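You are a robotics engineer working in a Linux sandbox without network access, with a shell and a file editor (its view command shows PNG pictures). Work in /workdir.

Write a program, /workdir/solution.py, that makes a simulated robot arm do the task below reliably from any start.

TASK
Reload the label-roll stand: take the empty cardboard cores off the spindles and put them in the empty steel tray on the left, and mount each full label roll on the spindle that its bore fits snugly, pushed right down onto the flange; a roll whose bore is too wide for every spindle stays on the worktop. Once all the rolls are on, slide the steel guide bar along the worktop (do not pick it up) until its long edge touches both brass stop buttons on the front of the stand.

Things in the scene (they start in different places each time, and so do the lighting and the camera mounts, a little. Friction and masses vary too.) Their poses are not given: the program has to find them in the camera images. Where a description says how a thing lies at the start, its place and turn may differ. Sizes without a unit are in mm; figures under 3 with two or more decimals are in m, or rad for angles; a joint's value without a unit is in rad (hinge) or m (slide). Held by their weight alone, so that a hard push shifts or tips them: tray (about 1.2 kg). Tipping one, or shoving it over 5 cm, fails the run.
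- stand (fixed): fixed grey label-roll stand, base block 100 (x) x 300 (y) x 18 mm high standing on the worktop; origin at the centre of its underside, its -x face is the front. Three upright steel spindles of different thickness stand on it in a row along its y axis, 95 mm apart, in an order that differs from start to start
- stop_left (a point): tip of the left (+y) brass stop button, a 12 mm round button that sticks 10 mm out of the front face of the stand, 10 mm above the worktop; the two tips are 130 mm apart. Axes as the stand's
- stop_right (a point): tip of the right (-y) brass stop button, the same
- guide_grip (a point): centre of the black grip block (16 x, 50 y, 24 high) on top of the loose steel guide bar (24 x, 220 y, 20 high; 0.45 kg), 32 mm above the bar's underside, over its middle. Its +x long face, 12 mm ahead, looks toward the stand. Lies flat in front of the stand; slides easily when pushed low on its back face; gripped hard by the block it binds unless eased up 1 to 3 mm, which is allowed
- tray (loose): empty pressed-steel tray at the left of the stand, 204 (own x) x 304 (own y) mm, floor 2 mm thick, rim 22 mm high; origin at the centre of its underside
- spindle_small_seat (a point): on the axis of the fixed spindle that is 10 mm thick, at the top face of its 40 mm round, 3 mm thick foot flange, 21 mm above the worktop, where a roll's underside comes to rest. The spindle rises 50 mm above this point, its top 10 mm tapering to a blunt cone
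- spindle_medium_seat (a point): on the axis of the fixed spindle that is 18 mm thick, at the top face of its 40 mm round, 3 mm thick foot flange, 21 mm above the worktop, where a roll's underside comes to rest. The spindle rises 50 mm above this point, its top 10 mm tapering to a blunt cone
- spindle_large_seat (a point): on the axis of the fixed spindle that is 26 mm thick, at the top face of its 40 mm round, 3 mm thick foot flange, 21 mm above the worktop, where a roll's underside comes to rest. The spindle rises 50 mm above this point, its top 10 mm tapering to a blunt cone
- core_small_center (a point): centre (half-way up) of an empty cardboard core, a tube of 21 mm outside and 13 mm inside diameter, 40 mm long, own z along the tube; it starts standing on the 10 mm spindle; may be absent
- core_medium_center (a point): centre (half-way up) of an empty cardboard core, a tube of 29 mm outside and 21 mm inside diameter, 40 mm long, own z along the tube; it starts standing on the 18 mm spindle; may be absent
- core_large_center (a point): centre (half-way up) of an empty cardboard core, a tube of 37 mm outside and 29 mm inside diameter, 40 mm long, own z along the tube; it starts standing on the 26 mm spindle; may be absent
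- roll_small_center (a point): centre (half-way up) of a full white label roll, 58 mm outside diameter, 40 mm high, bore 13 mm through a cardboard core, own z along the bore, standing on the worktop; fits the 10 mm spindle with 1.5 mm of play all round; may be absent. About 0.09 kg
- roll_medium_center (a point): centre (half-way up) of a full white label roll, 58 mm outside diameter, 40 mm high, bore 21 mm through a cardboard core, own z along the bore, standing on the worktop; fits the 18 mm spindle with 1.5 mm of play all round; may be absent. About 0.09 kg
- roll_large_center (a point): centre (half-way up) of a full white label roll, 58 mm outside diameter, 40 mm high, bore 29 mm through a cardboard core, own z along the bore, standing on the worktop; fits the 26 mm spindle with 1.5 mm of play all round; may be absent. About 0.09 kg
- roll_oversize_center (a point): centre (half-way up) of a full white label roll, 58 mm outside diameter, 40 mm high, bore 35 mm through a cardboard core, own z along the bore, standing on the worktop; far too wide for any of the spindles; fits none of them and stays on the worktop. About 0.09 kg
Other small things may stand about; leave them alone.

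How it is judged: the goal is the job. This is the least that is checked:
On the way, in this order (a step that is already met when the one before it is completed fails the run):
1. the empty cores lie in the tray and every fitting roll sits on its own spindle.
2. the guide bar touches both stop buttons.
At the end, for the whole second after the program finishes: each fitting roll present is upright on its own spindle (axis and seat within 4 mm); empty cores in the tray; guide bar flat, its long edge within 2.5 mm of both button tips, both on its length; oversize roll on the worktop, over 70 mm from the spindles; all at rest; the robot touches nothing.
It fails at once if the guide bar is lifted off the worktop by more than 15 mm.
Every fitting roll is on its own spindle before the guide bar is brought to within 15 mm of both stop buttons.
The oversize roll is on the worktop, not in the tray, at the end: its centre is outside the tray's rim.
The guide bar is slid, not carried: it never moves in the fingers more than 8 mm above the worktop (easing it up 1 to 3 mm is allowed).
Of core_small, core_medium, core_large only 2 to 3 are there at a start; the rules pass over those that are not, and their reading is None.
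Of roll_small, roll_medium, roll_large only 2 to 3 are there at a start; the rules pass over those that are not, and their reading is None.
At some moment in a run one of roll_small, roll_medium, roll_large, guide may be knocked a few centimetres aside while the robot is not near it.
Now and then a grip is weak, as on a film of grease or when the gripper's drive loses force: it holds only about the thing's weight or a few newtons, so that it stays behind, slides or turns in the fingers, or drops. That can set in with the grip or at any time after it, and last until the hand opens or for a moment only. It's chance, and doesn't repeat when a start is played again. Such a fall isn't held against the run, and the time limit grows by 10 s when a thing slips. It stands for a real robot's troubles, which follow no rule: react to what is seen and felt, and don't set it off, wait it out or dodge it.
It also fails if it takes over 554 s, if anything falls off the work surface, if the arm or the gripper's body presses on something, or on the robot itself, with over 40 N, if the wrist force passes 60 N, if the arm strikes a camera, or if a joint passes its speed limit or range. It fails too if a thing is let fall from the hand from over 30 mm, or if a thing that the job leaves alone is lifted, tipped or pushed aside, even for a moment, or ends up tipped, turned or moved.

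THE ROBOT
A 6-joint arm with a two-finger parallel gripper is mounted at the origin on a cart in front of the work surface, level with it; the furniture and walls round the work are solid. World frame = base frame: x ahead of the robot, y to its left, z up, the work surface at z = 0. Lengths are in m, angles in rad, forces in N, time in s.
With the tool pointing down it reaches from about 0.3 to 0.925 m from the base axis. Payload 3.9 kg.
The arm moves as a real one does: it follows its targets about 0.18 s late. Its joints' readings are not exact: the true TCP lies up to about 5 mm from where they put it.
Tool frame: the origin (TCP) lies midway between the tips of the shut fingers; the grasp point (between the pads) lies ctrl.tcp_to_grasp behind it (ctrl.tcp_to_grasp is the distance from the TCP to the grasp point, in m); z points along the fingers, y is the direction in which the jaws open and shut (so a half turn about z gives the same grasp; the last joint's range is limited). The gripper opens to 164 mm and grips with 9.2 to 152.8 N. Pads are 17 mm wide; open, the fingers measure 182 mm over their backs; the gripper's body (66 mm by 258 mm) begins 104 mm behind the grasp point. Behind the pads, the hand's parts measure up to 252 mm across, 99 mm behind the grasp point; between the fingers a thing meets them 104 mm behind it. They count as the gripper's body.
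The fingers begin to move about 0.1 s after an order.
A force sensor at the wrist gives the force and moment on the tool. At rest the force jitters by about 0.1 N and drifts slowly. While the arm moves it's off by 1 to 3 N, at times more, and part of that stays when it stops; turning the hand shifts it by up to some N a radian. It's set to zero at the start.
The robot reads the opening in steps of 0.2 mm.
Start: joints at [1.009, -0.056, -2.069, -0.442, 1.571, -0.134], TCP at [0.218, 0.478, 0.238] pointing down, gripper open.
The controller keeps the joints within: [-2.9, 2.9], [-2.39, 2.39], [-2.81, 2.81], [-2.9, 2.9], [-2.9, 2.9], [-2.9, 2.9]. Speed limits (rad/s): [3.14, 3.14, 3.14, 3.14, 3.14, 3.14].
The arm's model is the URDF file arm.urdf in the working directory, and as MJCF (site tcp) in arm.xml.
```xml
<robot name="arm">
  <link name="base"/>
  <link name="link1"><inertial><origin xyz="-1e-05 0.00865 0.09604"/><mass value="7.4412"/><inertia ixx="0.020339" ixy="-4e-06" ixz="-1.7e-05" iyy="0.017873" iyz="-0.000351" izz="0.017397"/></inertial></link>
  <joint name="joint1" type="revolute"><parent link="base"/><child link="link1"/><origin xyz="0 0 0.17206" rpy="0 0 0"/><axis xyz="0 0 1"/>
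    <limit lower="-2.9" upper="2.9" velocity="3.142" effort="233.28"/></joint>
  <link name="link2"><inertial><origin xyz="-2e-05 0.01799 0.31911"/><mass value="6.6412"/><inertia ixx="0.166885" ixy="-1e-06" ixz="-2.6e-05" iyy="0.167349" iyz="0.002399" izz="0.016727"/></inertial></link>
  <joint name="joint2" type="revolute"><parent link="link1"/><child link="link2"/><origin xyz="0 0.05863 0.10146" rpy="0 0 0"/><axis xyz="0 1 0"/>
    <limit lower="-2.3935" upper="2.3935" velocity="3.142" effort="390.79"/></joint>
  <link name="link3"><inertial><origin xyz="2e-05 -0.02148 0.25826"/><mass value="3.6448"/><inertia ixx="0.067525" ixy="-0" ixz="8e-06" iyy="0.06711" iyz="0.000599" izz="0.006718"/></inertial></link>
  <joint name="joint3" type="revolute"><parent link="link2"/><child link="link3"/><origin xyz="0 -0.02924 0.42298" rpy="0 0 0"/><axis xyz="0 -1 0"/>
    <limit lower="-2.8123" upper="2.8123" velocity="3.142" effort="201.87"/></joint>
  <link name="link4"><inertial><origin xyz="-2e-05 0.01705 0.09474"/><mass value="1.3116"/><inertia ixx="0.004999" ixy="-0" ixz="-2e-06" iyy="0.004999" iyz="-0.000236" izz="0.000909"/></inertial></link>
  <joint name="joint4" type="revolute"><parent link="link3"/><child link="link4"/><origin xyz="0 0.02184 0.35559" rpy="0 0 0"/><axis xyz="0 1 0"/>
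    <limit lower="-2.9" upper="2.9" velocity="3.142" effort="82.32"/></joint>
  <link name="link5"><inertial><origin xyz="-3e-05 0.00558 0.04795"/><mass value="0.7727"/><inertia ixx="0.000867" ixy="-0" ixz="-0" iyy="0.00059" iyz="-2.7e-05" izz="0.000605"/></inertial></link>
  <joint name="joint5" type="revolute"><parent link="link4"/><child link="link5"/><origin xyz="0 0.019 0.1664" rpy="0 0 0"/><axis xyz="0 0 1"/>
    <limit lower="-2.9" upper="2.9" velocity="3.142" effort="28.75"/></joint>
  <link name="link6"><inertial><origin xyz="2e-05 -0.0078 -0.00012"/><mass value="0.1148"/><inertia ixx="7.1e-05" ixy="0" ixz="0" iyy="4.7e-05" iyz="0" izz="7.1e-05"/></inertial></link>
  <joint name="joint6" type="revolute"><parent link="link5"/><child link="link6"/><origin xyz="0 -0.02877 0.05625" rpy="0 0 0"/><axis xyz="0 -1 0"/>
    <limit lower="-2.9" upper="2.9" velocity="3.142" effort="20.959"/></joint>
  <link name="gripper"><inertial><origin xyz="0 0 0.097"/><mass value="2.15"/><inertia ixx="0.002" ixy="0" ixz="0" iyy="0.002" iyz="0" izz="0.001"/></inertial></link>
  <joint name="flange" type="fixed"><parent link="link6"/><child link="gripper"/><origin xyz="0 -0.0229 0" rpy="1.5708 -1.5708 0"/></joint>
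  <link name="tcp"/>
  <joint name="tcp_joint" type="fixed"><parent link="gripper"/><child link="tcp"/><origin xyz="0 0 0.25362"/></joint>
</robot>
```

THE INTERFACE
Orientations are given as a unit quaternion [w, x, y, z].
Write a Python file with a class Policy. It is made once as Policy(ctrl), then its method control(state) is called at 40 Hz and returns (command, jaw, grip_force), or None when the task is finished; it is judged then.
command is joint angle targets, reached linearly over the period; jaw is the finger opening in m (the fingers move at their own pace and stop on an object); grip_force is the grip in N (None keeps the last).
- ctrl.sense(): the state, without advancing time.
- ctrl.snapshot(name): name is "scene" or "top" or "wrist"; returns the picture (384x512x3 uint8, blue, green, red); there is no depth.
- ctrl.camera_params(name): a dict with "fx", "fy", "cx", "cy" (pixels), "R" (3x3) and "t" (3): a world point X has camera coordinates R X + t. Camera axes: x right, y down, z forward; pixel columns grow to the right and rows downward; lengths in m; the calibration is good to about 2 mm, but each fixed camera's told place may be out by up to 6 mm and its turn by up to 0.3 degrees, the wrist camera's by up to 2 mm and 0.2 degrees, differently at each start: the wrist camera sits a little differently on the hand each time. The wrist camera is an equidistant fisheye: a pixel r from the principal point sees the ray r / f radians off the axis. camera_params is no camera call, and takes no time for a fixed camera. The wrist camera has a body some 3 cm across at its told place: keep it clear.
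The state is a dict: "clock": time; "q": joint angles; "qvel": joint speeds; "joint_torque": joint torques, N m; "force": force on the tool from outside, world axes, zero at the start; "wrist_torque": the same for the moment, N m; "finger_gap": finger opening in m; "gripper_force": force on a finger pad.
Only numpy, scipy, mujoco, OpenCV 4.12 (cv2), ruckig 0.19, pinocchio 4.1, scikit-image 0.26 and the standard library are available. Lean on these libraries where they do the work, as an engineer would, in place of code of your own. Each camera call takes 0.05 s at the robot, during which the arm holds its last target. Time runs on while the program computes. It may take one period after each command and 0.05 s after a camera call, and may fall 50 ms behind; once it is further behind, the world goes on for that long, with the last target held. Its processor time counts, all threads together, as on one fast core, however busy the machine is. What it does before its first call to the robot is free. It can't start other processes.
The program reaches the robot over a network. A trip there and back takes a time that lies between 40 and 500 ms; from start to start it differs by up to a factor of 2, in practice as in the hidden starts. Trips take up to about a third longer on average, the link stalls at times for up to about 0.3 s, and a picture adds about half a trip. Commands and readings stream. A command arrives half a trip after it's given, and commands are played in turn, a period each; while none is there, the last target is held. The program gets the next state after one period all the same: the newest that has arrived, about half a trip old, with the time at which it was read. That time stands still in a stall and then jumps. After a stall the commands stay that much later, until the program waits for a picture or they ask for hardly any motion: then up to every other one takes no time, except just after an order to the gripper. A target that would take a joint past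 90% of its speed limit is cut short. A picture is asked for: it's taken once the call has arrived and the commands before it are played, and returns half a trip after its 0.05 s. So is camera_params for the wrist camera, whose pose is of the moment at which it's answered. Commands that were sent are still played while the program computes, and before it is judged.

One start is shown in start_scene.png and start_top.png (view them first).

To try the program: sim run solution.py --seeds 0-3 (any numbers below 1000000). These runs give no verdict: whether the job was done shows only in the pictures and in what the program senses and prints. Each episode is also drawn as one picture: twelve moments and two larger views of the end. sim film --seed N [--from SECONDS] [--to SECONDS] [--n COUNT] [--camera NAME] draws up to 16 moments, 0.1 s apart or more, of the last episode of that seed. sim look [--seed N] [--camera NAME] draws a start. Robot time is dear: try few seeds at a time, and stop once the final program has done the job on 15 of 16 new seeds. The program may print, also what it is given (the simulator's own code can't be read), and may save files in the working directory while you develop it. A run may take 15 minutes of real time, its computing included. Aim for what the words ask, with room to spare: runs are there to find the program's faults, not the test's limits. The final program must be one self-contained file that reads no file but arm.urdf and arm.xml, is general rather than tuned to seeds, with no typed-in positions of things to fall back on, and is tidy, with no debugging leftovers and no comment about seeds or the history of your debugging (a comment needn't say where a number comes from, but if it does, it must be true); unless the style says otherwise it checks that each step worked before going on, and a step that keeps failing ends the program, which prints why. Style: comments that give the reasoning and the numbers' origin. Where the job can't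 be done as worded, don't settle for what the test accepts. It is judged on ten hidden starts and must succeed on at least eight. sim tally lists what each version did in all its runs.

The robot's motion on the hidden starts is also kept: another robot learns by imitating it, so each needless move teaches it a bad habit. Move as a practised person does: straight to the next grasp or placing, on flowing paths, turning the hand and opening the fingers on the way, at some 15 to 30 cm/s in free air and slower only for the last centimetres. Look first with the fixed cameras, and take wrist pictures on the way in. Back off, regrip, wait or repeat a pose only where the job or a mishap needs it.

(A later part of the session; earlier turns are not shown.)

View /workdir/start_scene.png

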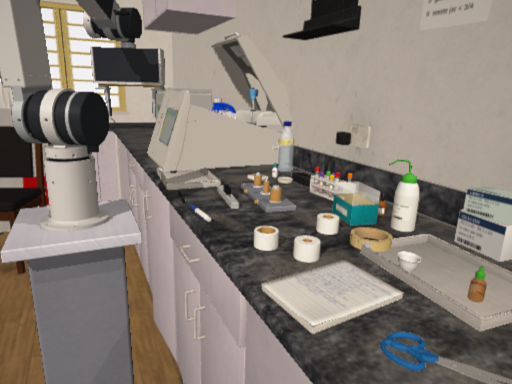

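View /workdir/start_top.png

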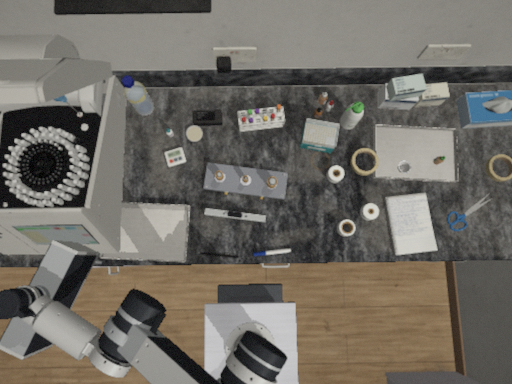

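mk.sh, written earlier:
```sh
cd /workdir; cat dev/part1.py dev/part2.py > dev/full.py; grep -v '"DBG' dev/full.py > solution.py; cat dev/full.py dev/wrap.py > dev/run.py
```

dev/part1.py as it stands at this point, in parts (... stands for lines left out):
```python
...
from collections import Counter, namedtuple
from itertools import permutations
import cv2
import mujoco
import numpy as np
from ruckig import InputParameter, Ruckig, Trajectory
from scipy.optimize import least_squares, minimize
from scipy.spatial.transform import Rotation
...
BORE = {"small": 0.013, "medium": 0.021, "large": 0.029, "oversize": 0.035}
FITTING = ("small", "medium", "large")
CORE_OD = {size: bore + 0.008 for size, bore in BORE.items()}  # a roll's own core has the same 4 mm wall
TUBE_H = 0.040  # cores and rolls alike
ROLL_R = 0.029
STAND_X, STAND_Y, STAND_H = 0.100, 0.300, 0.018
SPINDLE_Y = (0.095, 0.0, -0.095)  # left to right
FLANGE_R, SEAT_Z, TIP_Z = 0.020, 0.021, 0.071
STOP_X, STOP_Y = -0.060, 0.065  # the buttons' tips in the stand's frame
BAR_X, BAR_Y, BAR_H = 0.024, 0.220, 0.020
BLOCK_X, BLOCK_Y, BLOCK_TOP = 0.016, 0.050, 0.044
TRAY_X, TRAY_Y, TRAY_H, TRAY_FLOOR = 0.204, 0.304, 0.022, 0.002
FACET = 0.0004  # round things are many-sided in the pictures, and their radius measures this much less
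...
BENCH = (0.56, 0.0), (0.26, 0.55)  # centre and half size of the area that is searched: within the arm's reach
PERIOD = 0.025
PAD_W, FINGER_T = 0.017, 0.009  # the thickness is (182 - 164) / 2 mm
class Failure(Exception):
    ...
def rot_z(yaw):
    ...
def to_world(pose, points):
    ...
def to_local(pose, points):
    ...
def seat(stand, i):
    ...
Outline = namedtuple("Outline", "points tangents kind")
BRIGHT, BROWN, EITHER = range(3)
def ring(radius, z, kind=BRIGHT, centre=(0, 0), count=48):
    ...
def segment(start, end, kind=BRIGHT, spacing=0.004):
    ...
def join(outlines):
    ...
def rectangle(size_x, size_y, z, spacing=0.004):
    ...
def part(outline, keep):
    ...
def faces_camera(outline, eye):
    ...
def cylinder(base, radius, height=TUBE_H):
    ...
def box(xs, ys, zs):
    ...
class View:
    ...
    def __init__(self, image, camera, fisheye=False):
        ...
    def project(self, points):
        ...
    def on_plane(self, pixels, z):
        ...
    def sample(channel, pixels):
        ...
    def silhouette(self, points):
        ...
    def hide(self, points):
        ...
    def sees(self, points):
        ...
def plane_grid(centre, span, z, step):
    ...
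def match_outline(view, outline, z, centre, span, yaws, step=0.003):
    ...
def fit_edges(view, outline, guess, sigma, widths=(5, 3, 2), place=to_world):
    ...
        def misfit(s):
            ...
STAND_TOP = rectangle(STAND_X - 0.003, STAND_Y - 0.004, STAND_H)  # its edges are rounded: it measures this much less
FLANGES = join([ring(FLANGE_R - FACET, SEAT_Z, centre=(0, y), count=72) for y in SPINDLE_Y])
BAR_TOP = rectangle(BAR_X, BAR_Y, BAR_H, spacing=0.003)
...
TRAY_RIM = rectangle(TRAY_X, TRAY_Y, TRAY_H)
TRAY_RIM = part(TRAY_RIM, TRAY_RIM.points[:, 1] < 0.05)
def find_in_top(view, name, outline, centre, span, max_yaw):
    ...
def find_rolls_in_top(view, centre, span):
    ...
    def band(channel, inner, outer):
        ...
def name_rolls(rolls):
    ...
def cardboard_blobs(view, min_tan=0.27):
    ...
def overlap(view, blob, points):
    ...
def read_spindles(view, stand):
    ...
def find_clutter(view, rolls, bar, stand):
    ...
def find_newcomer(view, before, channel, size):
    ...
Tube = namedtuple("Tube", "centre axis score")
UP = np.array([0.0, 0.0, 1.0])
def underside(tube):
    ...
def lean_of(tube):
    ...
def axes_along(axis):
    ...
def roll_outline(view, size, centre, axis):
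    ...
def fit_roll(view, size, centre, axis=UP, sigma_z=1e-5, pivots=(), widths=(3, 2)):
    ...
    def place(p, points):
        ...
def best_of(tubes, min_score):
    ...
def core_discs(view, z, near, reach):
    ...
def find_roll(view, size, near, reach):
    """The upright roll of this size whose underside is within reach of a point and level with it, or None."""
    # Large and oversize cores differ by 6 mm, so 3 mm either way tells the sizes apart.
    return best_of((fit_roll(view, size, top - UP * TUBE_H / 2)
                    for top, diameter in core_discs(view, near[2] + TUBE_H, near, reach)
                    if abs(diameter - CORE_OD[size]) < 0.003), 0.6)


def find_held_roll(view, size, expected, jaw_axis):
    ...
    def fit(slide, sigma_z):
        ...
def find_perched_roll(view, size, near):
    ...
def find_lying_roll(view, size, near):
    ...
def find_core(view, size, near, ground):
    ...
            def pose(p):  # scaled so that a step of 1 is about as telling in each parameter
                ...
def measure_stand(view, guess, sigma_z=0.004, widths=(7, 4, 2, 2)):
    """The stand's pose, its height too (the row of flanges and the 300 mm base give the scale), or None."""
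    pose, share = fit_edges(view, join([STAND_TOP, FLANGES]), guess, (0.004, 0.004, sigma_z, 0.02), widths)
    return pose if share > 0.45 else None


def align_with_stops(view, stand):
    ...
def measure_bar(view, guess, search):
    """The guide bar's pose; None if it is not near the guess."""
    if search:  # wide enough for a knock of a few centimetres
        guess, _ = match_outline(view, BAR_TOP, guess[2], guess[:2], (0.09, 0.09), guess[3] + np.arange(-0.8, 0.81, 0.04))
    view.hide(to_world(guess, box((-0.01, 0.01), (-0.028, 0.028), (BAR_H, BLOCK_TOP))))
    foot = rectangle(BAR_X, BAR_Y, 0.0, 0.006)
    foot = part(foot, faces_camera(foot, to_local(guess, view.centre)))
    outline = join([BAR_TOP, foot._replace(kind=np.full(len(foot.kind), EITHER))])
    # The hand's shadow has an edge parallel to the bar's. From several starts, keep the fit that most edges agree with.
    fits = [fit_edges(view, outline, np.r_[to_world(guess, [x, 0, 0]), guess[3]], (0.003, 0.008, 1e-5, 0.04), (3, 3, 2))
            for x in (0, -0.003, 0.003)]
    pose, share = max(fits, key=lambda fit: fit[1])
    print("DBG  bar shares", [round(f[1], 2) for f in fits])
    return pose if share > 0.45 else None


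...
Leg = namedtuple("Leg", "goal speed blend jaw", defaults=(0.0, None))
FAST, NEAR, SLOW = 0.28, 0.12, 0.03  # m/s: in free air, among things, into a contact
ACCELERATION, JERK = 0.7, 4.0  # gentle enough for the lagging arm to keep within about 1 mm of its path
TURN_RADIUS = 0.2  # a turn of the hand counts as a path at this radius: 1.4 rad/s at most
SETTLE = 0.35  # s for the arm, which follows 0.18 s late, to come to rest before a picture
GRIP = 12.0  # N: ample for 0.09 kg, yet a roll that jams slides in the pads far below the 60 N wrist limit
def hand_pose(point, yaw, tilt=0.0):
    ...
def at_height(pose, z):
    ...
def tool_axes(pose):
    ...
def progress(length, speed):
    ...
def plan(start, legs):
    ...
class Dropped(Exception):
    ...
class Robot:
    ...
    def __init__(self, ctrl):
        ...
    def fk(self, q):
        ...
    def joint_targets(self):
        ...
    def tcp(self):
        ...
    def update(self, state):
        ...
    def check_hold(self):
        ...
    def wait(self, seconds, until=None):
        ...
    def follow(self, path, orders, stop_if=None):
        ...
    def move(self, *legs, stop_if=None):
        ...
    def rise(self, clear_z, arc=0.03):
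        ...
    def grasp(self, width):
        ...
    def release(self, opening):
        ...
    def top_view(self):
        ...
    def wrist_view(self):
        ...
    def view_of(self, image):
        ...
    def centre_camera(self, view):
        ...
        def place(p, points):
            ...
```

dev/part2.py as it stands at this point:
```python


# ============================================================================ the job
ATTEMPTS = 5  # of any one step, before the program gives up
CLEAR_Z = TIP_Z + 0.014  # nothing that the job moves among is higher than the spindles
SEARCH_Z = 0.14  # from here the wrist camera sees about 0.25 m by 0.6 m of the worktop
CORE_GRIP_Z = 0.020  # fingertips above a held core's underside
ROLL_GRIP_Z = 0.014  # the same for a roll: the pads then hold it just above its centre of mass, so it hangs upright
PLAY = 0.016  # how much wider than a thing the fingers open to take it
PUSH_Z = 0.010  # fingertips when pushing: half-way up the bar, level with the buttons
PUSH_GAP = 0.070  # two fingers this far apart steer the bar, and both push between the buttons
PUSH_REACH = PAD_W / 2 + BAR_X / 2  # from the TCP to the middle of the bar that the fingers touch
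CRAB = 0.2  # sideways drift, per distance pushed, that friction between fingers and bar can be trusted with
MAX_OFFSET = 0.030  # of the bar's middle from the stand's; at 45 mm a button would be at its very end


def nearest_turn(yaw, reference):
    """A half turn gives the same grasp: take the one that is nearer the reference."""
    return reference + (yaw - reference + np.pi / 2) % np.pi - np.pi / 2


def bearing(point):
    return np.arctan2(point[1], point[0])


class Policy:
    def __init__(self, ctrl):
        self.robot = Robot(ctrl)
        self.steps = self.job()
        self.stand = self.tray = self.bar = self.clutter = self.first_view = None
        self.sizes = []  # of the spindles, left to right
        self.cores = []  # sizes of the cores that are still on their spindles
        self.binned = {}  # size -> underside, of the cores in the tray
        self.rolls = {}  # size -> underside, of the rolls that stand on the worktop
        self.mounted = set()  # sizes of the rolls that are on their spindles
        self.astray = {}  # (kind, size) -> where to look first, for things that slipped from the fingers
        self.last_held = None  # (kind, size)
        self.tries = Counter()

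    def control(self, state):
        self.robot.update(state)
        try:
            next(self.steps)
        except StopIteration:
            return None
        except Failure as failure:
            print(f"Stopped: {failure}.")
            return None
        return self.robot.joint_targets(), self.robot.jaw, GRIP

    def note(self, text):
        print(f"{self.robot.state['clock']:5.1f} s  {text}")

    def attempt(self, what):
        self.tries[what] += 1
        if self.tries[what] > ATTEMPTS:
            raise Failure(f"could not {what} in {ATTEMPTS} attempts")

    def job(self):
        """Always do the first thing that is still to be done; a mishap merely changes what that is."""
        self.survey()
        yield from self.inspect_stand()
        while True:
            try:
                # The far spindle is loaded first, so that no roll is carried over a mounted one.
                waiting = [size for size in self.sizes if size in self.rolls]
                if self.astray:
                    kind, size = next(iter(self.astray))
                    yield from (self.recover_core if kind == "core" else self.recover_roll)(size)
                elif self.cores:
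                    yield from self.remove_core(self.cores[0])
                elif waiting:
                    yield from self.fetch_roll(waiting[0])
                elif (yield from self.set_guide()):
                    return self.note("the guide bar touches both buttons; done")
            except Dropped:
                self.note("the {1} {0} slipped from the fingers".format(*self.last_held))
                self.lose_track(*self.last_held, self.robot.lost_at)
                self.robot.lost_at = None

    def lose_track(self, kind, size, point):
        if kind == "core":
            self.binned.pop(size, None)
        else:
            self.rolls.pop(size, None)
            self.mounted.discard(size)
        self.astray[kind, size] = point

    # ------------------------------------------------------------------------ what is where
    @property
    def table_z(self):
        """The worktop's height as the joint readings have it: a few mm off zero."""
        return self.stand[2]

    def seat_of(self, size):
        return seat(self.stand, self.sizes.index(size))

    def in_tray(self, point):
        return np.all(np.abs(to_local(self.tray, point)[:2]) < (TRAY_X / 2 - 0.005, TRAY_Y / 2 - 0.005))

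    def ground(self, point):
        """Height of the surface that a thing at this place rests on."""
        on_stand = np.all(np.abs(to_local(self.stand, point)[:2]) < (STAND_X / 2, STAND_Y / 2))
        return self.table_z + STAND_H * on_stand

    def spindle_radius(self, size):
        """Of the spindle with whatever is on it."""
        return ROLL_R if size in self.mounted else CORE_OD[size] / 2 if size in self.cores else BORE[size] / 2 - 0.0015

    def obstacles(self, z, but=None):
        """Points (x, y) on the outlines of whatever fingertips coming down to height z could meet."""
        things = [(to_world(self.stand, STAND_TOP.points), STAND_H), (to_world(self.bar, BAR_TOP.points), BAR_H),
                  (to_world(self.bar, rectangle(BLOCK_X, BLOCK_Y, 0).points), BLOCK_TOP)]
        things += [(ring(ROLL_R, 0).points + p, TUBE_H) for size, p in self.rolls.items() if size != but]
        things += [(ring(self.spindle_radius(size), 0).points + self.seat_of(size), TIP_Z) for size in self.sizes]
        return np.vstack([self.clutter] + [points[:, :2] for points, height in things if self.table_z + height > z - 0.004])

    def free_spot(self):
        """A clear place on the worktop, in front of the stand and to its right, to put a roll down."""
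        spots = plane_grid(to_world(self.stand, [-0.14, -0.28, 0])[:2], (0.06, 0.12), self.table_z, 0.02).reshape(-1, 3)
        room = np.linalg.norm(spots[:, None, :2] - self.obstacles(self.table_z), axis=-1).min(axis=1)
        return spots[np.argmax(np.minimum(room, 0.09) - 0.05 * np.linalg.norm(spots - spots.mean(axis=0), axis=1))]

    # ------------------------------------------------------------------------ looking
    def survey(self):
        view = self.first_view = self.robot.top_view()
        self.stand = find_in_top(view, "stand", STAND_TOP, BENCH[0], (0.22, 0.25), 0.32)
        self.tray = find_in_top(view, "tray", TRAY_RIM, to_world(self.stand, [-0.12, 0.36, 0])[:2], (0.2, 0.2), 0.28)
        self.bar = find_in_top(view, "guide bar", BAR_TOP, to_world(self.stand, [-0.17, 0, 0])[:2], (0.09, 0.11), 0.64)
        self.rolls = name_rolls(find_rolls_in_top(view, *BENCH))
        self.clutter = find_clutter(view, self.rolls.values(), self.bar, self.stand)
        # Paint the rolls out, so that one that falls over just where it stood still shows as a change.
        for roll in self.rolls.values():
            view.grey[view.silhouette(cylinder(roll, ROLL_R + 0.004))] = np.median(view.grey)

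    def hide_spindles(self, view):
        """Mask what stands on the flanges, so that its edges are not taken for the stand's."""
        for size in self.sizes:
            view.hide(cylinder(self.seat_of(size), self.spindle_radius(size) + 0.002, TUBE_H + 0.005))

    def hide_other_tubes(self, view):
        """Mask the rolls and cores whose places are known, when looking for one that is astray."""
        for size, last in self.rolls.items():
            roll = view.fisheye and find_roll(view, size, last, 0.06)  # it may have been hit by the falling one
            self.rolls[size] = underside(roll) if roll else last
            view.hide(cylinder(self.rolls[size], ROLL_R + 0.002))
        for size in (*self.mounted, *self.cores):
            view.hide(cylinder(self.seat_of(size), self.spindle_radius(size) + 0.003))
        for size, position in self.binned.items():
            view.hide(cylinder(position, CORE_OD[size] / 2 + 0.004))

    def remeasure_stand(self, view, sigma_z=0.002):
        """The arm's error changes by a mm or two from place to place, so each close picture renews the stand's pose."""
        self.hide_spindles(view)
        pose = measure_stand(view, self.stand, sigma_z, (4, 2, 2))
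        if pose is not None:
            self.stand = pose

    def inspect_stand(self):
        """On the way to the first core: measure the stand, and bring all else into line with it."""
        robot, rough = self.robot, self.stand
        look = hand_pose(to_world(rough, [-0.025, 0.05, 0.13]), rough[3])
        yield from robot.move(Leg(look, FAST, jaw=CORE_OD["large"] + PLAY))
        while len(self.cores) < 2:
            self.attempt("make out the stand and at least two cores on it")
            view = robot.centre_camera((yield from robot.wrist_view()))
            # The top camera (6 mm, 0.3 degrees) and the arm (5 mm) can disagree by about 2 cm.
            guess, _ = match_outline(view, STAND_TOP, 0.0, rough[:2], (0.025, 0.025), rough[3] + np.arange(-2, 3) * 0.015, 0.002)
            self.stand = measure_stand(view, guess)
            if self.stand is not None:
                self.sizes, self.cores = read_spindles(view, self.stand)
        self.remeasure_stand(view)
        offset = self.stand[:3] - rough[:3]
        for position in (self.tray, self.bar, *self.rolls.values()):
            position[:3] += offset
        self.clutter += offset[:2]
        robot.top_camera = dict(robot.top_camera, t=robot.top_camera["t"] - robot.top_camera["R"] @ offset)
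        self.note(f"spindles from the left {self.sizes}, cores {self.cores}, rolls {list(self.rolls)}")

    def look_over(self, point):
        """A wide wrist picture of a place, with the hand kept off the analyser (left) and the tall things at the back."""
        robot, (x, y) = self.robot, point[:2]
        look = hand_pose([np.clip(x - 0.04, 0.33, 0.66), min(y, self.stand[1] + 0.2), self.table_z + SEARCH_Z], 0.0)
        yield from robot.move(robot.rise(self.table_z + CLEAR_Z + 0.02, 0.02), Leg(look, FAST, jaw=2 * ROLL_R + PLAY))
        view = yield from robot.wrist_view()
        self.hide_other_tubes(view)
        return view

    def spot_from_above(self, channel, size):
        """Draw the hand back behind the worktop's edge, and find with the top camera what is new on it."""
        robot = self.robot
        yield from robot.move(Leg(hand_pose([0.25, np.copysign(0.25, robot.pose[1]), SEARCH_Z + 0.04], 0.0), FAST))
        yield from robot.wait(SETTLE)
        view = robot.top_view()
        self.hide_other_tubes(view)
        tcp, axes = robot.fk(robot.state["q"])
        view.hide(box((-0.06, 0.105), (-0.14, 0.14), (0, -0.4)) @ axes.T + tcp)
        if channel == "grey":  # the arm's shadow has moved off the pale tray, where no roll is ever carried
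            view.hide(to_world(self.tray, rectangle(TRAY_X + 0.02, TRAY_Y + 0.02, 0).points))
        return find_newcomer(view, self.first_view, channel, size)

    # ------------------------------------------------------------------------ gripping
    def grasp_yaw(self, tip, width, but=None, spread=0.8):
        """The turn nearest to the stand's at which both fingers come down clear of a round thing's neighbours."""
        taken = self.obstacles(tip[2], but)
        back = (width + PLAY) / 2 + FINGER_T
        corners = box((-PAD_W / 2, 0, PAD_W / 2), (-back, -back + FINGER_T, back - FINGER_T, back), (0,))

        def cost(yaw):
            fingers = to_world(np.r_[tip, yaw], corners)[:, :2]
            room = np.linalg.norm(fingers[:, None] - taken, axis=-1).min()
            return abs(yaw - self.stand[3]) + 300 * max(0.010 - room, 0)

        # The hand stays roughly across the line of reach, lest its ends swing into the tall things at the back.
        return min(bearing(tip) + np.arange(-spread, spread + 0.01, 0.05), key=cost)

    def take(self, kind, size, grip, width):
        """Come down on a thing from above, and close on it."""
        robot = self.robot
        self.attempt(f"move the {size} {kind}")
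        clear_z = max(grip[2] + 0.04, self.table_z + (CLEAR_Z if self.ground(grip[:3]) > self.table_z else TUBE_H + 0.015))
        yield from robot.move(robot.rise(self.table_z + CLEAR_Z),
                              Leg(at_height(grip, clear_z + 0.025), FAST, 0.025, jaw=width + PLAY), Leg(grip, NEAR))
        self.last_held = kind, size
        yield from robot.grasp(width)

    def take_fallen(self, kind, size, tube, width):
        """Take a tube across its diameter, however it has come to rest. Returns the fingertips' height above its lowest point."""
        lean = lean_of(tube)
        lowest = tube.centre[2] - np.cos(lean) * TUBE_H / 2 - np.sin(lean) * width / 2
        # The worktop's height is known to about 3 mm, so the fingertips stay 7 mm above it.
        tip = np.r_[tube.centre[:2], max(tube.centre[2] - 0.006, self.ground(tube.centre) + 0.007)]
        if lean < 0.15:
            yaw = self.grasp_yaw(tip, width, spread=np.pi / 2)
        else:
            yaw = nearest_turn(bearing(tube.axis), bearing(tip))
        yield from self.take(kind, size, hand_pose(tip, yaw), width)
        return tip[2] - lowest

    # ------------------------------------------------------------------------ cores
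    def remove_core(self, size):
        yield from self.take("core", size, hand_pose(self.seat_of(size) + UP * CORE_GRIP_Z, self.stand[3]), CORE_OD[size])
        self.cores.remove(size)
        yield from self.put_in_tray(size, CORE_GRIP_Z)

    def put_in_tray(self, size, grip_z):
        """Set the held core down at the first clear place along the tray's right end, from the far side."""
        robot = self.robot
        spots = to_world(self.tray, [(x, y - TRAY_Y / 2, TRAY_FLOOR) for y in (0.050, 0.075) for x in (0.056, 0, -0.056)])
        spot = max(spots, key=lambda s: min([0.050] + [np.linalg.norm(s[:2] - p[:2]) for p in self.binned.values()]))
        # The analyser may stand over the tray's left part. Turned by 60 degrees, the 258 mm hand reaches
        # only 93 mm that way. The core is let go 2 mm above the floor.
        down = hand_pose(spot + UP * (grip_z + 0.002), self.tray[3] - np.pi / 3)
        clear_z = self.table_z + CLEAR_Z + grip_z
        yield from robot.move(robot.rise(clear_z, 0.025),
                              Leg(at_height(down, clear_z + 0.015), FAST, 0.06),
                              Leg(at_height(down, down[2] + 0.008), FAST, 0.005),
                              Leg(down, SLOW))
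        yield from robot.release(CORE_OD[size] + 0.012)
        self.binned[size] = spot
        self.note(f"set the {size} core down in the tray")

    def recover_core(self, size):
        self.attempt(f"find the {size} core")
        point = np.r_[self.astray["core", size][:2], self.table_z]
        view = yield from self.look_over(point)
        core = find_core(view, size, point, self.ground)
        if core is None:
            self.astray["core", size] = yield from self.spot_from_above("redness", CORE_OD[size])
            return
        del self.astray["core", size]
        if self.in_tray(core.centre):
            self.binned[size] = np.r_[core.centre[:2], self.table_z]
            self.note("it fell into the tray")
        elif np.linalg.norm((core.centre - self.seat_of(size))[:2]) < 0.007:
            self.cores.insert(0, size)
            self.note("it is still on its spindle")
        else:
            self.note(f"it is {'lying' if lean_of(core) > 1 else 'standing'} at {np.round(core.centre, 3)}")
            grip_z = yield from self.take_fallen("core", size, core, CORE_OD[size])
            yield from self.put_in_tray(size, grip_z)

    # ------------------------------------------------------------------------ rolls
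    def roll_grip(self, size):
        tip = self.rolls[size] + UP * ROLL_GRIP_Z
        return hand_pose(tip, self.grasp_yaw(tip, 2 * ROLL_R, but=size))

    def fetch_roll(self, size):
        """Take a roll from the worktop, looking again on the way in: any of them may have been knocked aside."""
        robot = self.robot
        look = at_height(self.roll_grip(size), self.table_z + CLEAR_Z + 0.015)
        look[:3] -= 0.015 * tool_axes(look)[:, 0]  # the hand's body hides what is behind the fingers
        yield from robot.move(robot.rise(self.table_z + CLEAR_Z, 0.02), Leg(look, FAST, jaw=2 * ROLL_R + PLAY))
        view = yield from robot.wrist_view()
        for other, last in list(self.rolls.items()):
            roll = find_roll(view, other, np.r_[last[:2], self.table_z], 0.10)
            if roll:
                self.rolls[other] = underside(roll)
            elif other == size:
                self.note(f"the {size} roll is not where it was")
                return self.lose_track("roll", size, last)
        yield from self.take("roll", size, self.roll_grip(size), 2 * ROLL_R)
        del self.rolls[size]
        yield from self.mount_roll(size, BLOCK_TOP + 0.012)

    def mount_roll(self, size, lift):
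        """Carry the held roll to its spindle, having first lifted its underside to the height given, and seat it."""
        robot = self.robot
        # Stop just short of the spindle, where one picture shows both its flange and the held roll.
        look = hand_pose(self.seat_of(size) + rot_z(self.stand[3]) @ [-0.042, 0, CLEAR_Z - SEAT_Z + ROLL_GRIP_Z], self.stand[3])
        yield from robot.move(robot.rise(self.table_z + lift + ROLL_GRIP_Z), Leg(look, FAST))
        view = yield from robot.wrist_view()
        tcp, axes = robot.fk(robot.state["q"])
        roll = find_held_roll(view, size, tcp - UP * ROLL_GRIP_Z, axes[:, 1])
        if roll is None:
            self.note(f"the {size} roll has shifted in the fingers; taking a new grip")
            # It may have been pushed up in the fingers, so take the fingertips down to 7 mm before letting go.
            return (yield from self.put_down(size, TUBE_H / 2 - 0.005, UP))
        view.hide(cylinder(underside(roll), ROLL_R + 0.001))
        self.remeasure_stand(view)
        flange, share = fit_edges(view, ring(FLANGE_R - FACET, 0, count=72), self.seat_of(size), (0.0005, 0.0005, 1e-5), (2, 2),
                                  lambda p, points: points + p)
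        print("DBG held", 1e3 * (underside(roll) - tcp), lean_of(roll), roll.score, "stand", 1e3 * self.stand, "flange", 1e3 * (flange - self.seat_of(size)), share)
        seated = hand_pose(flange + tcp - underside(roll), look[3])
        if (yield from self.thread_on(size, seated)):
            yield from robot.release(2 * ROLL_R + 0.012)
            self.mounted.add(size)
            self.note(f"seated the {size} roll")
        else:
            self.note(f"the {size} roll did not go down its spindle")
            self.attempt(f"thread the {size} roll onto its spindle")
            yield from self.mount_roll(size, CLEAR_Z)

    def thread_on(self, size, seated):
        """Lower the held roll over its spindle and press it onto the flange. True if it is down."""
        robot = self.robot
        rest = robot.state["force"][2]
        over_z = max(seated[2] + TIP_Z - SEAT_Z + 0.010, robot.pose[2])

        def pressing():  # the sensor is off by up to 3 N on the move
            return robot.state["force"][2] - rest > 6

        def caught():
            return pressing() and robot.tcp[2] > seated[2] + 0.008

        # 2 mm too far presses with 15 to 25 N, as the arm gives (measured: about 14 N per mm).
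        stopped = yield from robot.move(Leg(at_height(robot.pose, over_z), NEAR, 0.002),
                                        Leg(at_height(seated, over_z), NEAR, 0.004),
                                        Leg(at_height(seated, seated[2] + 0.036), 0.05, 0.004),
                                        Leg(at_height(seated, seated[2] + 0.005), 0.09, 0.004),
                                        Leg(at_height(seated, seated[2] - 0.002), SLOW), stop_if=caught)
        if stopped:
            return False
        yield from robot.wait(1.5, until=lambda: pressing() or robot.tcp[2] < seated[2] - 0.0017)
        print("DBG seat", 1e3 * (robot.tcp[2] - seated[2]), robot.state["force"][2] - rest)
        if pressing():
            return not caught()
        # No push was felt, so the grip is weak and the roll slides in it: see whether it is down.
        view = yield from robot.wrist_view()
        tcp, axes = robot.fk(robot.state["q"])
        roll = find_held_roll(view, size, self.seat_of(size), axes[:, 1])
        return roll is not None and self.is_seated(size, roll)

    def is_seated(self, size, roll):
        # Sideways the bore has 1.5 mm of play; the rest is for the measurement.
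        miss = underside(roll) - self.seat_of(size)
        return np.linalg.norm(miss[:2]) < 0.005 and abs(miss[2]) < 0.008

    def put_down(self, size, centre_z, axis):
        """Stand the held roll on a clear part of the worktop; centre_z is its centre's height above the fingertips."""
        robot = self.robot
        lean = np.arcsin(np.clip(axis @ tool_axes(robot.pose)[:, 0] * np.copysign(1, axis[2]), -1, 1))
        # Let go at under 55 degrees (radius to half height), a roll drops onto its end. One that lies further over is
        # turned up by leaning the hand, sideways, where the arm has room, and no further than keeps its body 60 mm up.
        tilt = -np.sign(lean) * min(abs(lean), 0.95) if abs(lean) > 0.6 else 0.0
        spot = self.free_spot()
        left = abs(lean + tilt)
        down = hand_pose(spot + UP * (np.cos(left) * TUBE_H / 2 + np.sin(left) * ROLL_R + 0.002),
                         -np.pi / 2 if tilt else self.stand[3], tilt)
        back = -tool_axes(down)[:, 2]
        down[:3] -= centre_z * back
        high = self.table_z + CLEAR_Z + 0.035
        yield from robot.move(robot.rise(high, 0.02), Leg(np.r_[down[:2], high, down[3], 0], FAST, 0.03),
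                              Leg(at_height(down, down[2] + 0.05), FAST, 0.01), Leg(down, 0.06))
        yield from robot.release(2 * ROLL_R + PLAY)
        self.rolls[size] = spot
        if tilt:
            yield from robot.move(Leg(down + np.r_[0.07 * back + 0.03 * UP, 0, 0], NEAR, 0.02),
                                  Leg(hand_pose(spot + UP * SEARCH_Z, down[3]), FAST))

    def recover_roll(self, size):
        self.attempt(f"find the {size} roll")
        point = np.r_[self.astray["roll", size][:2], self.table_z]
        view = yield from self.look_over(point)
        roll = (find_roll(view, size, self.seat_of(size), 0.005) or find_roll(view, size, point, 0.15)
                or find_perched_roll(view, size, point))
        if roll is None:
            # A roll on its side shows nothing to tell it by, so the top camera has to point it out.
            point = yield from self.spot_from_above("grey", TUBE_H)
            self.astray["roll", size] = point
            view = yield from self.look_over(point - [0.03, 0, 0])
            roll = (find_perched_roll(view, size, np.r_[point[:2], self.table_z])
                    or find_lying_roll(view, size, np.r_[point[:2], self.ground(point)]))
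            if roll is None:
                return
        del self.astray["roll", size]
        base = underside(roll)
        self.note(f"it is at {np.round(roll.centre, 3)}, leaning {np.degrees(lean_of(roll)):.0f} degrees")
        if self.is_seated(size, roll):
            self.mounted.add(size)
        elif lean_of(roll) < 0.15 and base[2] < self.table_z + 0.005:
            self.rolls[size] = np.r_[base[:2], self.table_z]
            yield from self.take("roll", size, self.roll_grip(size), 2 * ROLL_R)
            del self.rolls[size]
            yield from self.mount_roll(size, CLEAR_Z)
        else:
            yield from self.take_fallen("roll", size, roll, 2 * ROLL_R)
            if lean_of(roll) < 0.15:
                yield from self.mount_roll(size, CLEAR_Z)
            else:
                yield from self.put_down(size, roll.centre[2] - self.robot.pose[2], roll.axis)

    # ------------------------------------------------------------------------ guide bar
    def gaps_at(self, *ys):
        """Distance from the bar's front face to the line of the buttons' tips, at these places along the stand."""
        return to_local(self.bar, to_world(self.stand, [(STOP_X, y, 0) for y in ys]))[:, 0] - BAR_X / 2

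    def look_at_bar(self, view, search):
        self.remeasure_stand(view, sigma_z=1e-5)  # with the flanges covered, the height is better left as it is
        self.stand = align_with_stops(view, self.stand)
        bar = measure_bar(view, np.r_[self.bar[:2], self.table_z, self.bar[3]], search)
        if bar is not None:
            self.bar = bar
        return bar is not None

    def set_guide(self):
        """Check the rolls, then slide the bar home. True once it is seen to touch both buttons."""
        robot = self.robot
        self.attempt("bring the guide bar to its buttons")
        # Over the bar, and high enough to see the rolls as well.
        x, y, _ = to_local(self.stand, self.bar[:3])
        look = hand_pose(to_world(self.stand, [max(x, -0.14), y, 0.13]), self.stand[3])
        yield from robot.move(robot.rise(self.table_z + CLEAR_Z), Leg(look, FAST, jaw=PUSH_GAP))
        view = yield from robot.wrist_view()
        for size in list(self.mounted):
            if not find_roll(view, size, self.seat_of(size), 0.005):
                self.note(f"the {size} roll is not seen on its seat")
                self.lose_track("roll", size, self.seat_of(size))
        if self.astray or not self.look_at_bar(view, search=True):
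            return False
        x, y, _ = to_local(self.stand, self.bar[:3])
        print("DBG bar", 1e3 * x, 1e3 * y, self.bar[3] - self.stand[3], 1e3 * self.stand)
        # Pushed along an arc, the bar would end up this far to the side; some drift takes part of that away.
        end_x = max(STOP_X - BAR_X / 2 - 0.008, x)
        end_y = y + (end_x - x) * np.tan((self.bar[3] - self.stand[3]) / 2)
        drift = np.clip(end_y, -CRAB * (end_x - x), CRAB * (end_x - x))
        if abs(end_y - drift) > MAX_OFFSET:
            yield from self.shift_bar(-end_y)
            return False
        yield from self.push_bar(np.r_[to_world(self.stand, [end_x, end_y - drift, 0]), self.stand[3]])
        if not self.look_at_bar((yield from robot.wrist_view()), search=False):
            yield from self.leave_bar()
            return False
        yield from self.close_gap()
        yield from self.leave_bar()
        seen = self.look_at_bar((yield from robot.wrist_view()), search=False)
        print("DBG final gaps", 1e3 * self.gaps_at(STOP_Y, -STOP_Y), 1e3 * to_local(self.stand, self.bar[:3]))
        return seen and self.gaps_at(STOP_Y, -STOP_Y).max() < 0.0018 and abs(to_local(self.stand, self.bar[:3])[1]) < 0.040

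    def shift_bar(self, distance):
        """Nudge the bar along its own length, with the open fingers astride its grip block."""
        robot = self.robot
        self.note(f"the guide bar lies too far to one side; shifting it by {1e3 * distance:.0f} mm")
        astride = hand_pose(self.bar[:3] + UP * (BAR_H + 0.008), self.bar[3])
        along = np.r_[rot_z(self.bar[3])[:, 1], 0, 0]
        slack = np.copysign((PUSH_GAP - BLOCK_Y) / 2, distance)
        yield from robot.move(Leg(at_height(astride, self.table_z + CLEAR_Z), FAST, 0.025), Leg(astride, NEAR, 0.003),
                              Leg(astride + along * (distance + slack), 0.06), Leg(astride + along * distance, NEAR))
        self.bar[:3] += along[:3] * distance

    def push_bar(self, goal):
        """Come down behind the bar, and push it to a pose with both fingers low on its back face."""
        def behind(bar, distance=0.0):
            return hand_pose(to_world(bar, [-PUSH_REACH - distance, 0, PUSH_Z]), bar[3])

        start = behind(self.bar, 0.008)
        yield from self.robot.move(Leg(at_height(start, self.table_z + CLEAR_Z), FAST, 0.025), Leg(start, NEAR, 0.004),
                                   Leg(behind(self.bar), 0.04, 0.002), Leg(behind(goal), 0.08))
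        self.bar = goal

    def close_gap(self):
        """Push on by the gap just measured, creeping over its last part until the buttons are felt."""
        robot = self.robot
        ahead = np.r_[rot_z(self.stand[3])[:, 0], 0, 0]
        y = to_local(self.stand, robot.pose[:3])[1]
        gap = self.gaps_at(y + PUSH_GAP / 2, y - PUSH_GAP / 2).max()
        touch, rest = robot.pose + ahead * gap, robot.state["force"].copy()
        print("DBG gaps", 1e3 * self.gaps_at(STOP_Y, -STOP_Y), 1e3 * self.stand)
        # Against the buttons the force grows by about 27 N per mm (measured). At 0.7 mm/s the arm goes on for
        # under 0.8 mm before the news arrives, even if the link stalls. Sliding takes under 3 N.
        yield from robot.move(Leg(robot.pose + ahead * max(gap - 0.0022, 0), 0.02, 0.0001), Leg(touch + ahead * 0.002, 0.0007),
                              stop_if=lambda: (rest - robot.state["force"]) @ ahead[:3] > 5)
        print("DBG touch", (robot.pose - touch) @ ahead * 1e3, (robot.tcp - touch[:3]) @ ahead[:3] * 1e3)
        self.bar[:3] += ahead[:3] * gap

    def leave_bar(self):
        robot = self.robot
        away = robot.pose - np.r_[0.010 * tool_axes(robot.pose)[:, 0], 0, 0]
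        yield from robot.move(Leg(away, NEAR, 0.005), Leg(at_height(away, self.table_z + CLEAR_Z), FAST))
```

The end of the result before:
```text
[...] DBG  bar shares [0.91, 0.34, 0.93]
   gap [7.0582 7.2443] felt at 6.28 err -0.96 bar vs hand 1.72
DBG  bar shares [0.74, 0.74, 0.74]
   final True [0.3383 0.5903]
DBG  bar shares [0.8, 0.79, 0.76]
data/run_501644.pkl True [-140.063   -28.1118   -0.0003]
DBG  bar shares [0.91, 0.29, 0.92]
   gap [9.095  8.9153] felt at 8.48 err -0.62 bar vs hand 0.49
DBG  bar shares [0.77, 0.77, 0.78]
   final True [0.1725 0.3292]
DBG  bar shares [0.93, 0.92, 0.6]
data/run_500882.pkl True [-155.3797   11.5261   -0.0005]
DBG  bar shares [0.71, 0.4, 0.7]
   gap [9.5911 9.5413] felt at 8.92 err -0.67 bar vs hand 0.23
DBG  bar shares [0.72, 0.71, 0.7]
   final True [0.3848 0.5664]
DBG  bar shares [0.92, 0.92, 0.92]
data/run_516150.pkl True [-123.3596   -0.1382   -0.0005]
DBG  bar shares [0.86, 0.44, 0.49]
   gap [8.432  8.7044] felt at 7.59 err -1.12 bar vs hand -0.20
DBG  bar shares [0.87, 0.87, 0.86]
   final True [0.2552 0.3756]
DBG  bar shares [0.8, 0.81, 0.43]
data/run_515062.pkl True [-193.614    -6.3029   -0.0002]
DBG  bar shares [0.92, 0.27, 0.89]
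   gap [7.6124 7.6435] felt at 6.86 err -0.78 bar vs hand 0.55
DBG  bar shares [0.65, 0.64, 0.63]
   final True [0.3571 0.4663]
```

```bash
cd /workdir; python3 - <<'E'
def rep(a,b):
    global s
    assert a in s,a
    s=s.replace(a,b)
def between(a,b,new):
    global s
    i=s.index(a); j=s.index(b,i); s=s[:i]+new+s[j:]
s=open('dev/part1.py').read()
rep("< 0.003), 0.6)","< 0.003), 0.7)")
rep("    return pose if share > 0.45 else None\n\n\n# ====","    return pose if share > 0.52 else None\n\n\n# ====")
rep("    if search:  # wide enough for a knock of a few centimetres\n        guess, _ = match_outline(view, BAR_TOP, guess[2], guess[:2], (0.09, 0.09)","    if search:  # knocks of 7 cm have been seen\n        guess, _ = match_outline(view, BAR_TOP, guess[2], guess[:2], (0.1, 0.1)")
rep('''    print("DBG  bar shares", [round(f[1], 2) for f in fits])\n''','''    print("DBG  bar share", round(share, 2))\n''')
open('dev/part1.py','w').write(s)

s=open('dev/part2.py').read()
rep('''            self.binned.pop(size, None)
''','''            self.binned.pop(size, None)
            self.cores = [other for other in self.cores if other != size]
''')
between("    def grasp_yaw","    def take(self",'''    def crowding(self, tip, yaw, width, taken):
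        """How much less than 10 mm of room the open fingers would have from the taken points."""
        back = (width + PLAY) / 2 + FINGER_T
        corners = box((-PAD_W / 2, 0, PAD_W / 2), (-back, -back + FINGER_T, back - FINGER_T, back), (0,))
        fingers = to_world(np.r_[tip, yaw], corners)[:, :2]
        return max(0.010 - np.linalg.norm(fingers[:, None] - taken, axis=-1).min(), 0)

    def grasp_yaw(self, tip, width, but=None, spread=0.8):
        """The turn nearest to the stand's at which both fingers come down clear of a round thing's neighbours."""
        taken = self.obstacles(tip[2], but)
        # The hand stays roughly across the line of reach, lest its ends swing into the tall things at the back.
        return min(bearing(tip) + np.arange(-spread, spread + 0.01, 0.05),
                   key=lambda yaw: abs(yaw - self.stand[3]) + 300 * self.crowding(tip, yaw, width, taken))

''')
between("    def take_fallen","    # ------------------------------------------------------------------------ cores",'''    def take_fallen(self, kind, size, tube, diameter):
        """Take a tube however it has come to rest. Returns the width held and the fingertips' height above its lowest point."""
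        lean, width = lean_of(tube), diameter
        lowest = tube.centre[2] - np.cos(lean) * TUBE_H / 2 - np.sin(lean) * diameter / 2
        # The worktop's height is known to about 3 mm, so the fingertips stay 6 mm above it.
        tip = np.r_[tube.centre[:2], max(tube.centre[2] - 0.006, self.ground(tube.centre) + 0.006)]
        if lean < 0.15:
            yaw = self.grasp_yaw(tip, width, spread=np.pi / 2)
        else:
            # Across the diameter by choice; by its ends if it has rolled up against something.
            yaw, taken = bearing(tube.axis), self.obstacles(tip[2])
            if lean > 1.3 and self.crowding(tip, yaw, width, taken) > self.crowding(tip, yaw + np.pi / 2, TUBE_H, taken) + 0.003:
                yaw, width = yaw + np.pi / 2, TUBE_H
            yaw = nearest_turn(yaw, bearing(tip))
        yield from self.take(kind, size, hand_pose(tip, yaw), width)
        return width, tip[2] - lowest

''')
rep("self.put_in_tray(size, CORE_GRIP_Z)","self.put_in_tray(size, CORE_OD[size], CORE_GRIP_Z)")
rep("def put_in_tray(self, size, grip_z):","def put_in_tray(self, size, width, grip_z):")
rep("robot.release(CORE_OD[size] + 0.012)","robot.release(width + 0.012)")
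rep('''            grip_z = yield from self.take_fallen("core", size, core, CORE_OD[size])
            yield from self.put_in_tray(size, grip_z)''','''            width, grip_z = yield from self.take_fallen("core", size, core, CORE_OD[size])
            yield from self.put_in_tray(size, width, grip_z)''')
between("    def put_down","    def recover_roll",'''    def put_down(self, size, centre_z, axis):
        """Put the held roll on a clear part of the worktop; centre_z is its centre's height above the fingertips."""
        robot = self.robot
        ahead, sideways, _ = axis @ tool_axes(robot.pose) * np.copysign(1, axis[2])
        lean = np.arcsin(np.clip(ahead, -1, 1))
        # Let go at under 55 degrees (radius to half height), a roll drops onto its end. One that lies further over is
        # turned up by leaning the hand, sideways, where the arm has room, and no further than keeps its body 60 mm up.
        # One held by its ends cannot be turned up so: it is laid down in the open, to be taken across next time.
        tilt = -np.sign(lean) * min(abs(lean), 0.95) if abs(lean) > 0.6 else 0.0
        left = np.pi / 2 if abs(sideways) > 0.7 else abs(lean + tilt)
        spot = self.free_spot()
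        down = hand_pose(spot + UP * (np.cos(left) * TUBE_H / 2 + np.sin(left) * ROLL_R + 0.002),
                         -np.pi / 2 if tilt else self.stand[3], tilt)
        back = -tool_axes(down)[:, 2]
        down[:3] -= centre_z * back
        high = self.table_z + CLEAR_Z + 0.035
        yield from robot.move(robot.rise(high, 0.02), Leg(np.r_[down[:2], high, down[3], 0], FAST, 0.03),
                              Leg(at_height(down, down[2] + 0.05), FAST, 0.01), Leg(down, 0.06))
        yield from robot.release(2 * ROLL_R + PLAY)
        self.rolls[size] = spot
        if tilt:
            yield from robot.move(Leg(down + np.r_[0.07 * back + 0.03 * UP, 0, 0], NEAR, 0.02),
                                  Leg(hand_pose(spot + UP * SEARCH_Z, down[3]), FAST))

''')
between("    def look_at_bar","    def shift_bar",'''    def look_at_bar(self, view, search):
        self.remeasure_stand(view, sigma_z=1e-5)  # with the flanges covered, the height is better left as it is
        self.stand = align_with_stops(view, self.stand)
        view.hide(to_world(self.stand, STAND_TOP.points))
        bar = measure_bar(view, np.r_[self.bar[:2], self.table_z, self.bar[3]], search)
        if bar is not None:
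            self.bar = bar
        return bar is not None

    def set_guide(self):
        """Check the rolls, then slide the bar home. True once it is seen to touch both buttons."""
        robot = self.robot
        self.attempt("bring the guide bar to its buttons")
        # From here one picture shows all three spindles, and the worktop to 250 mm in front of them.
        look = hand_pose(to_world(self.stand, [-0.165, to_local(self.stand, self.bar[:3])[1] / 2, 0.15]), self.stand[3])
        yield from robot.move(robot.rise(self.table_z + CLEAR_Z), Leg(look, FAST, jaw=PUSH_GAP))
        view = yield from robot.wrist_view()
        for size in list(self.mounted):
            if not find_roll(view, size, self.seat_of(size), 0.005):
                self.note(f"the {size} roll is not seen on its seat")
                self.lose_track("roll", size, self.seat_of(size))
        if self.astray:
            return False
        if not self.look_at_bar(view, search=True):  # knocked to where the hand's body hides it?
            yield from robot.move(Leg(look + np.r_[-0.06, 0, 0.03, 0, 0], FAST))
            if not self.look_at_bar((yield from robot.wrist_view()), search=True):
                return False
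        x, y, _ = to_local(self.stand, self.bar[:3])
        print("DBG bar", 1e3 * x, 1e3 * y, self.bar[3] - self.stand[3], 1e3 * self.stand)
        # The first push ends 8 mm short of the buttons. Pushed along an arc, the bar would then lie end_y
        # to the side; some drift takes part of that away.
        end_x = STOP_X - BAR_X / 2 - 0.008
        travel = max(end_x - x, 0)
        end_y = y + travel * np.tan((self.bar[3] - self.stand[3]) / 2)
        drift = np.clip(end_y, -CRAB * travel, CRAB * travel)
        if abs(end_y - drift) > MAX_OFFSET:
            yield from self.shift_bar(-end_y)
            return False
        goal = np.r_[to_world(self.stand, [end_x, end_y - drift, 0]), self.stand[3]]
        yield from self.push_bar(self.bar if travel else goal, goal)
        if travel:
            self.bar = goal
        if self.look_at_bar((yield from robot.wrist_view()), search=False):
            yield from self.close_gap()
        away = robot.pose - np.r_[0.010 * tool_axes(robot.pose)[:, 0], 0, 0]
        yield from robot.move(Leg(away, NEAR, 0.005), Leg(at_height(away, self.table_z + CLEAR_Z), FAST))
        seen = self.look_at_bar((yield from robot.wrist_view()), search=False)
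        print("DBG final gaps", 1e3 * self.gaps_at(STOP_Y, -STOP_Y), 1e3 * to_local(self.stand, self.bar[:3]))
        # From up here a bar that touches measures 0.1 to 0.8 mm away.
        return seen and self.gaps_at(STOP_Y, -STOP_Y).max() < 0.0015 and abs(to_local(self.stand, self.bar[:3])[1]) < 0.038

''')
i=s.index("    def push_bar")
s=s[:i]+'''    def push_bar(self, start, goal):
        """Come down behind the bar, and push it from one pose to another with both fingers low on its back face."""
        def behind(bar, distance=0.0):
            return hand_pose(to_world(bar, [-PUSH_REACH - distance, 0, PUSH_Z]), bar[3])

        down = behind(start, 0.008)
        yield from self.robot.move(Leg(at_height(down, self.table_z + CLEAR_Z), FAST, 0.025), Leg(down, NEAR, 0.004),
                                   Leg(behind(start), 0.04, 0.002), Leg(behind(goal), 0.08))

    def close_gap(self):
        """Push on by the gap just measured, creeping over its last part until the buttons are felt."""
        robot = self.robot
        ahead = np.r_[rot_z(self.stand[3])[:, 0], 0, 0]
        y = to_local(self.stand, robot.pose[:3])[1]
        # Contact is felt 0.5 to 1.1 mm before the measured gap is used up, so the creep begins 1.6 mm before.
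        gap = self.gaps_at(y + PUSH_GAP / 2, y - PUSH_GAP / 2).max()
        # The fingers are on the bar already, unless they measure further off than the camera's place can be wrong.
        slack = max(-to_local(self.bar, robot.pose[:3])[0] - PUSH_REACH - 0.0025, 0)
        near, rest = robot.pose + ahead * max(slack + gap - 0.0016, 0), robot.state["force"].copy()
        print("DBG gaps", 1e3 * self.gaps_at(STOP_Y, -STOP_Y), slack)
        # Against the buttons the force grows by about 27 N per mm (measured). At 0.7 mm/s the arm goes on for
        # under 0.8 mm before the news arrives, even if the link stalls. Sliding takes under 3 N.
        yield from robot.move(Leg(near, 0.02, 0.0001), Leg(near + ahead * 0.007, 0.0007),
                              stop_if=lambda: (rest - robot.state["force"]) @ ahead[:3] > 5)
        print("DBG touch after creeping", (robot.tcp - near[:3]) @ ahead[:3] * 1e3)
        self.bar[:3] += ahead[:3] * (gap - 0.0005)
'''
open('dev/part2.py','w').write(s)
E
cat > dev/inject.py <<'E'


# ---- development only: open the fingers for a moment in mid-carry, to exercise the recoveries
_L = Policy
class Policy(_L):
    def __init__(s, ctrl):
        super().__init__(ctrl); s.rng = np.random.default_rng(int(abs(s.cams['top']['t'][1]) * 1e6)); s.n = 0; s.done = set(); s.at = None; s.open = 0
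    def control(s, st):
        r = super().control(st)
        if r is None: return r
        rb = s.robot
        if rb.held_width and not rb.letting_go:
            if s.n == 0:
                k = s.last_held[0]; c = sum(d[0] == k for d in s.done)
                s.at = int(s.rng.uniform(42, 75 if k == 'core' else 100)) if s.last_held not in s.done and c < 2 else None
                s.done.add(s.last_held)
            s.n += 1
            if s.n == s.at: s.open = 7; s.w = rb.held_width; print('INJECT', s.last_held, rb.pose)
        else: s.n = 0
        if s.open: s.open -= 1; return r[0], s.w + 0.003, r[2]
        return r
E
echo 'cat dev/run.py dev/inject.py > dev/runi.py' >> dev/mk.sh; sh dev/mk.sh; sim run dev/runi.py --seeds 10-12 | grep -v -e DBG -e drawn
```

```text
seed 10: ran (122.6 s, 0.57 s of it while the program computed)
  peaks (forces smoothed over 0.04 s; joint_speed as a share of its limit): {'wrist_N': 27.72, 'joint_speed': 0.53}
  printed:
    LOG data/run_507847.pkl
      5.3 s  spindles from the left ['medium', 'small', 'large'], cores ['medium', 'small'], rolls ['large', 'medium', 'small', 'oversize']
    INJECT ('core', 'medium') [ 0.57  0.17  0.12 -0.62  0.  ]
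      9.3 s  the medium core slipped from the fingers
     12.4 s  it is standing at [0.56 0.18 0.02]
     17.1 s  set the medium core down in the tray
    INJECT ('core', 'small') [ 0.62 -0.01  0.13 -0.15  0.  ]
     22.4 s  the small core slipped from the fingers
     24.9 s  it is lying at [0.6  0.03 0.03]
     30.2 s  set the small core down in the tray
    INJECT ('roll', 'medium') [ 0.48 -0.42  0.09 -0.09  0.  ]
     38.6 s  the medium roll slipped from the fingers
     41.3 s  it is at [ 0.47 -0.42  0.02], leaning 0 degrees
     50.1 s  seated the medium roll
    INJECT ('roll', 'small') [ 0.57 -0.15  0.1  -0.1   0.  ]
     57.6 s  the small roll slipped from the fingers
     65.2 s  it is at [ 0.53 -0.14  0.03], leaning 90 degrees
     73.8 s  the small roll is not where it was
     80.6 s  it is at [ 0.5  -0.24  0.03], leaning 90 degrees
     98.7 s  seated the small roll
    109.3 s  seated the large roll
    121.0 s  the guide bar touches both buttons; done
seed 11: ran (94.64 s, 0.78 s of it while the program computed)
  peaks (forces smoothed over 0.04 s; joint_speed as a share of its limit): {'wrist_N': 9.67, 'joint_speed': 0.57}
  printed:
    LOG data/run_522377.pkl
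      5.5 s  spindles from the left ['small', 'large', 'medium'], cores ['small', 'large', 'medium'], rolls ['oversize', 'small', 'medium']
    INJECT ('core', 'small') [ 0.65  0.06  0.12 -0.16  0.  ]
      9.2 s  the small core slipped from the fingers
     12.4 s  it is still on its spindle
     16.9 s  set the small core down in the tray
    INJECT ('core', 'large') [ 0.57  0.08  0.12 -0.58  0.  ]
     22.3 s  the large core slipped from the fingers
     25.6 s  it is standing at [0.57 0.09 0.02]
     30.4 s  set the large core down in the tray
     37.2 s  set the medium core down in the tray
    INJECT ('roll', 'small') [ 0.54 -0.15  0.1  -0.13  0.  ]
     45.9 s  the small roll slipped from the fingers
     54.3 s  it is at [ 0.5  -0.17  0.03], leaning 90 degrees
     62.5 s  the small roll is not where it was
    Stopped: could not find the small roll in 5 attempts.
seed 12: ran (123.46 s, 0.93 s of it while the program computed)
  peaks (forces smoothed over 0.04 s; joint_speed as a share of its limit): {'wrist_N': 59.2, 'joint_speed': 0.53}
  printed:
    LOG data/run_511888.pkl
      5.2 s  spindles from the left ['medium', 'large', 'small'], cores ['medium', 'large', 'small'], rolls ['medium', 'small', 'oversize', 'large']
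    INJECT ('core', 'medium') [ 0.61  0.14  0.13 -0.2   0.  ]
      9.0 s  the medium core slipped from the fingers
     11.9 s  it is lying at [0.62 0.21 0.01]
     18.8 s  set the medium core down in the tray
    INJECT ('core', 'large') [ 0.55  0.15  0.12 -0.6   0.  ]
     24.2 s  the large core slipped from the fingers
     27.4 s  it is standing at [0.54 0.16 0.02]
     32.1 s  set the large core down in the tray
     38.6 s  set the small core down in the tray
    INJECT ('roll', 'medium') [ 0.47 -0.4   0.1  -0.08  0.  ]
     47.5 s  the medium roll slipped from the fingers
     64.4 s  it is at [ 0.37 -0.42  0.02], leaning 2 degrees
     73.7 s  seated the medium roll
    INJECT ('roll', 'large') [ 0.58 -0.1   0.1  -0.08  0.  ]
     81.0 s  the large roll slipped from the fingers
     83.5 s  it is at [ 0.57 -0.1   0.03], leaning 8 degrees
     92.6 s  seated the large roll
     98.6 s  the small roll slipped from the fingers
    101.5 s  it is at [ 0.46 -0.18  0.02], leaning 0 degrees
    109.3 s  seated the small roll
    121.8 s  the guide bar touches both buttons; done
3 run
```

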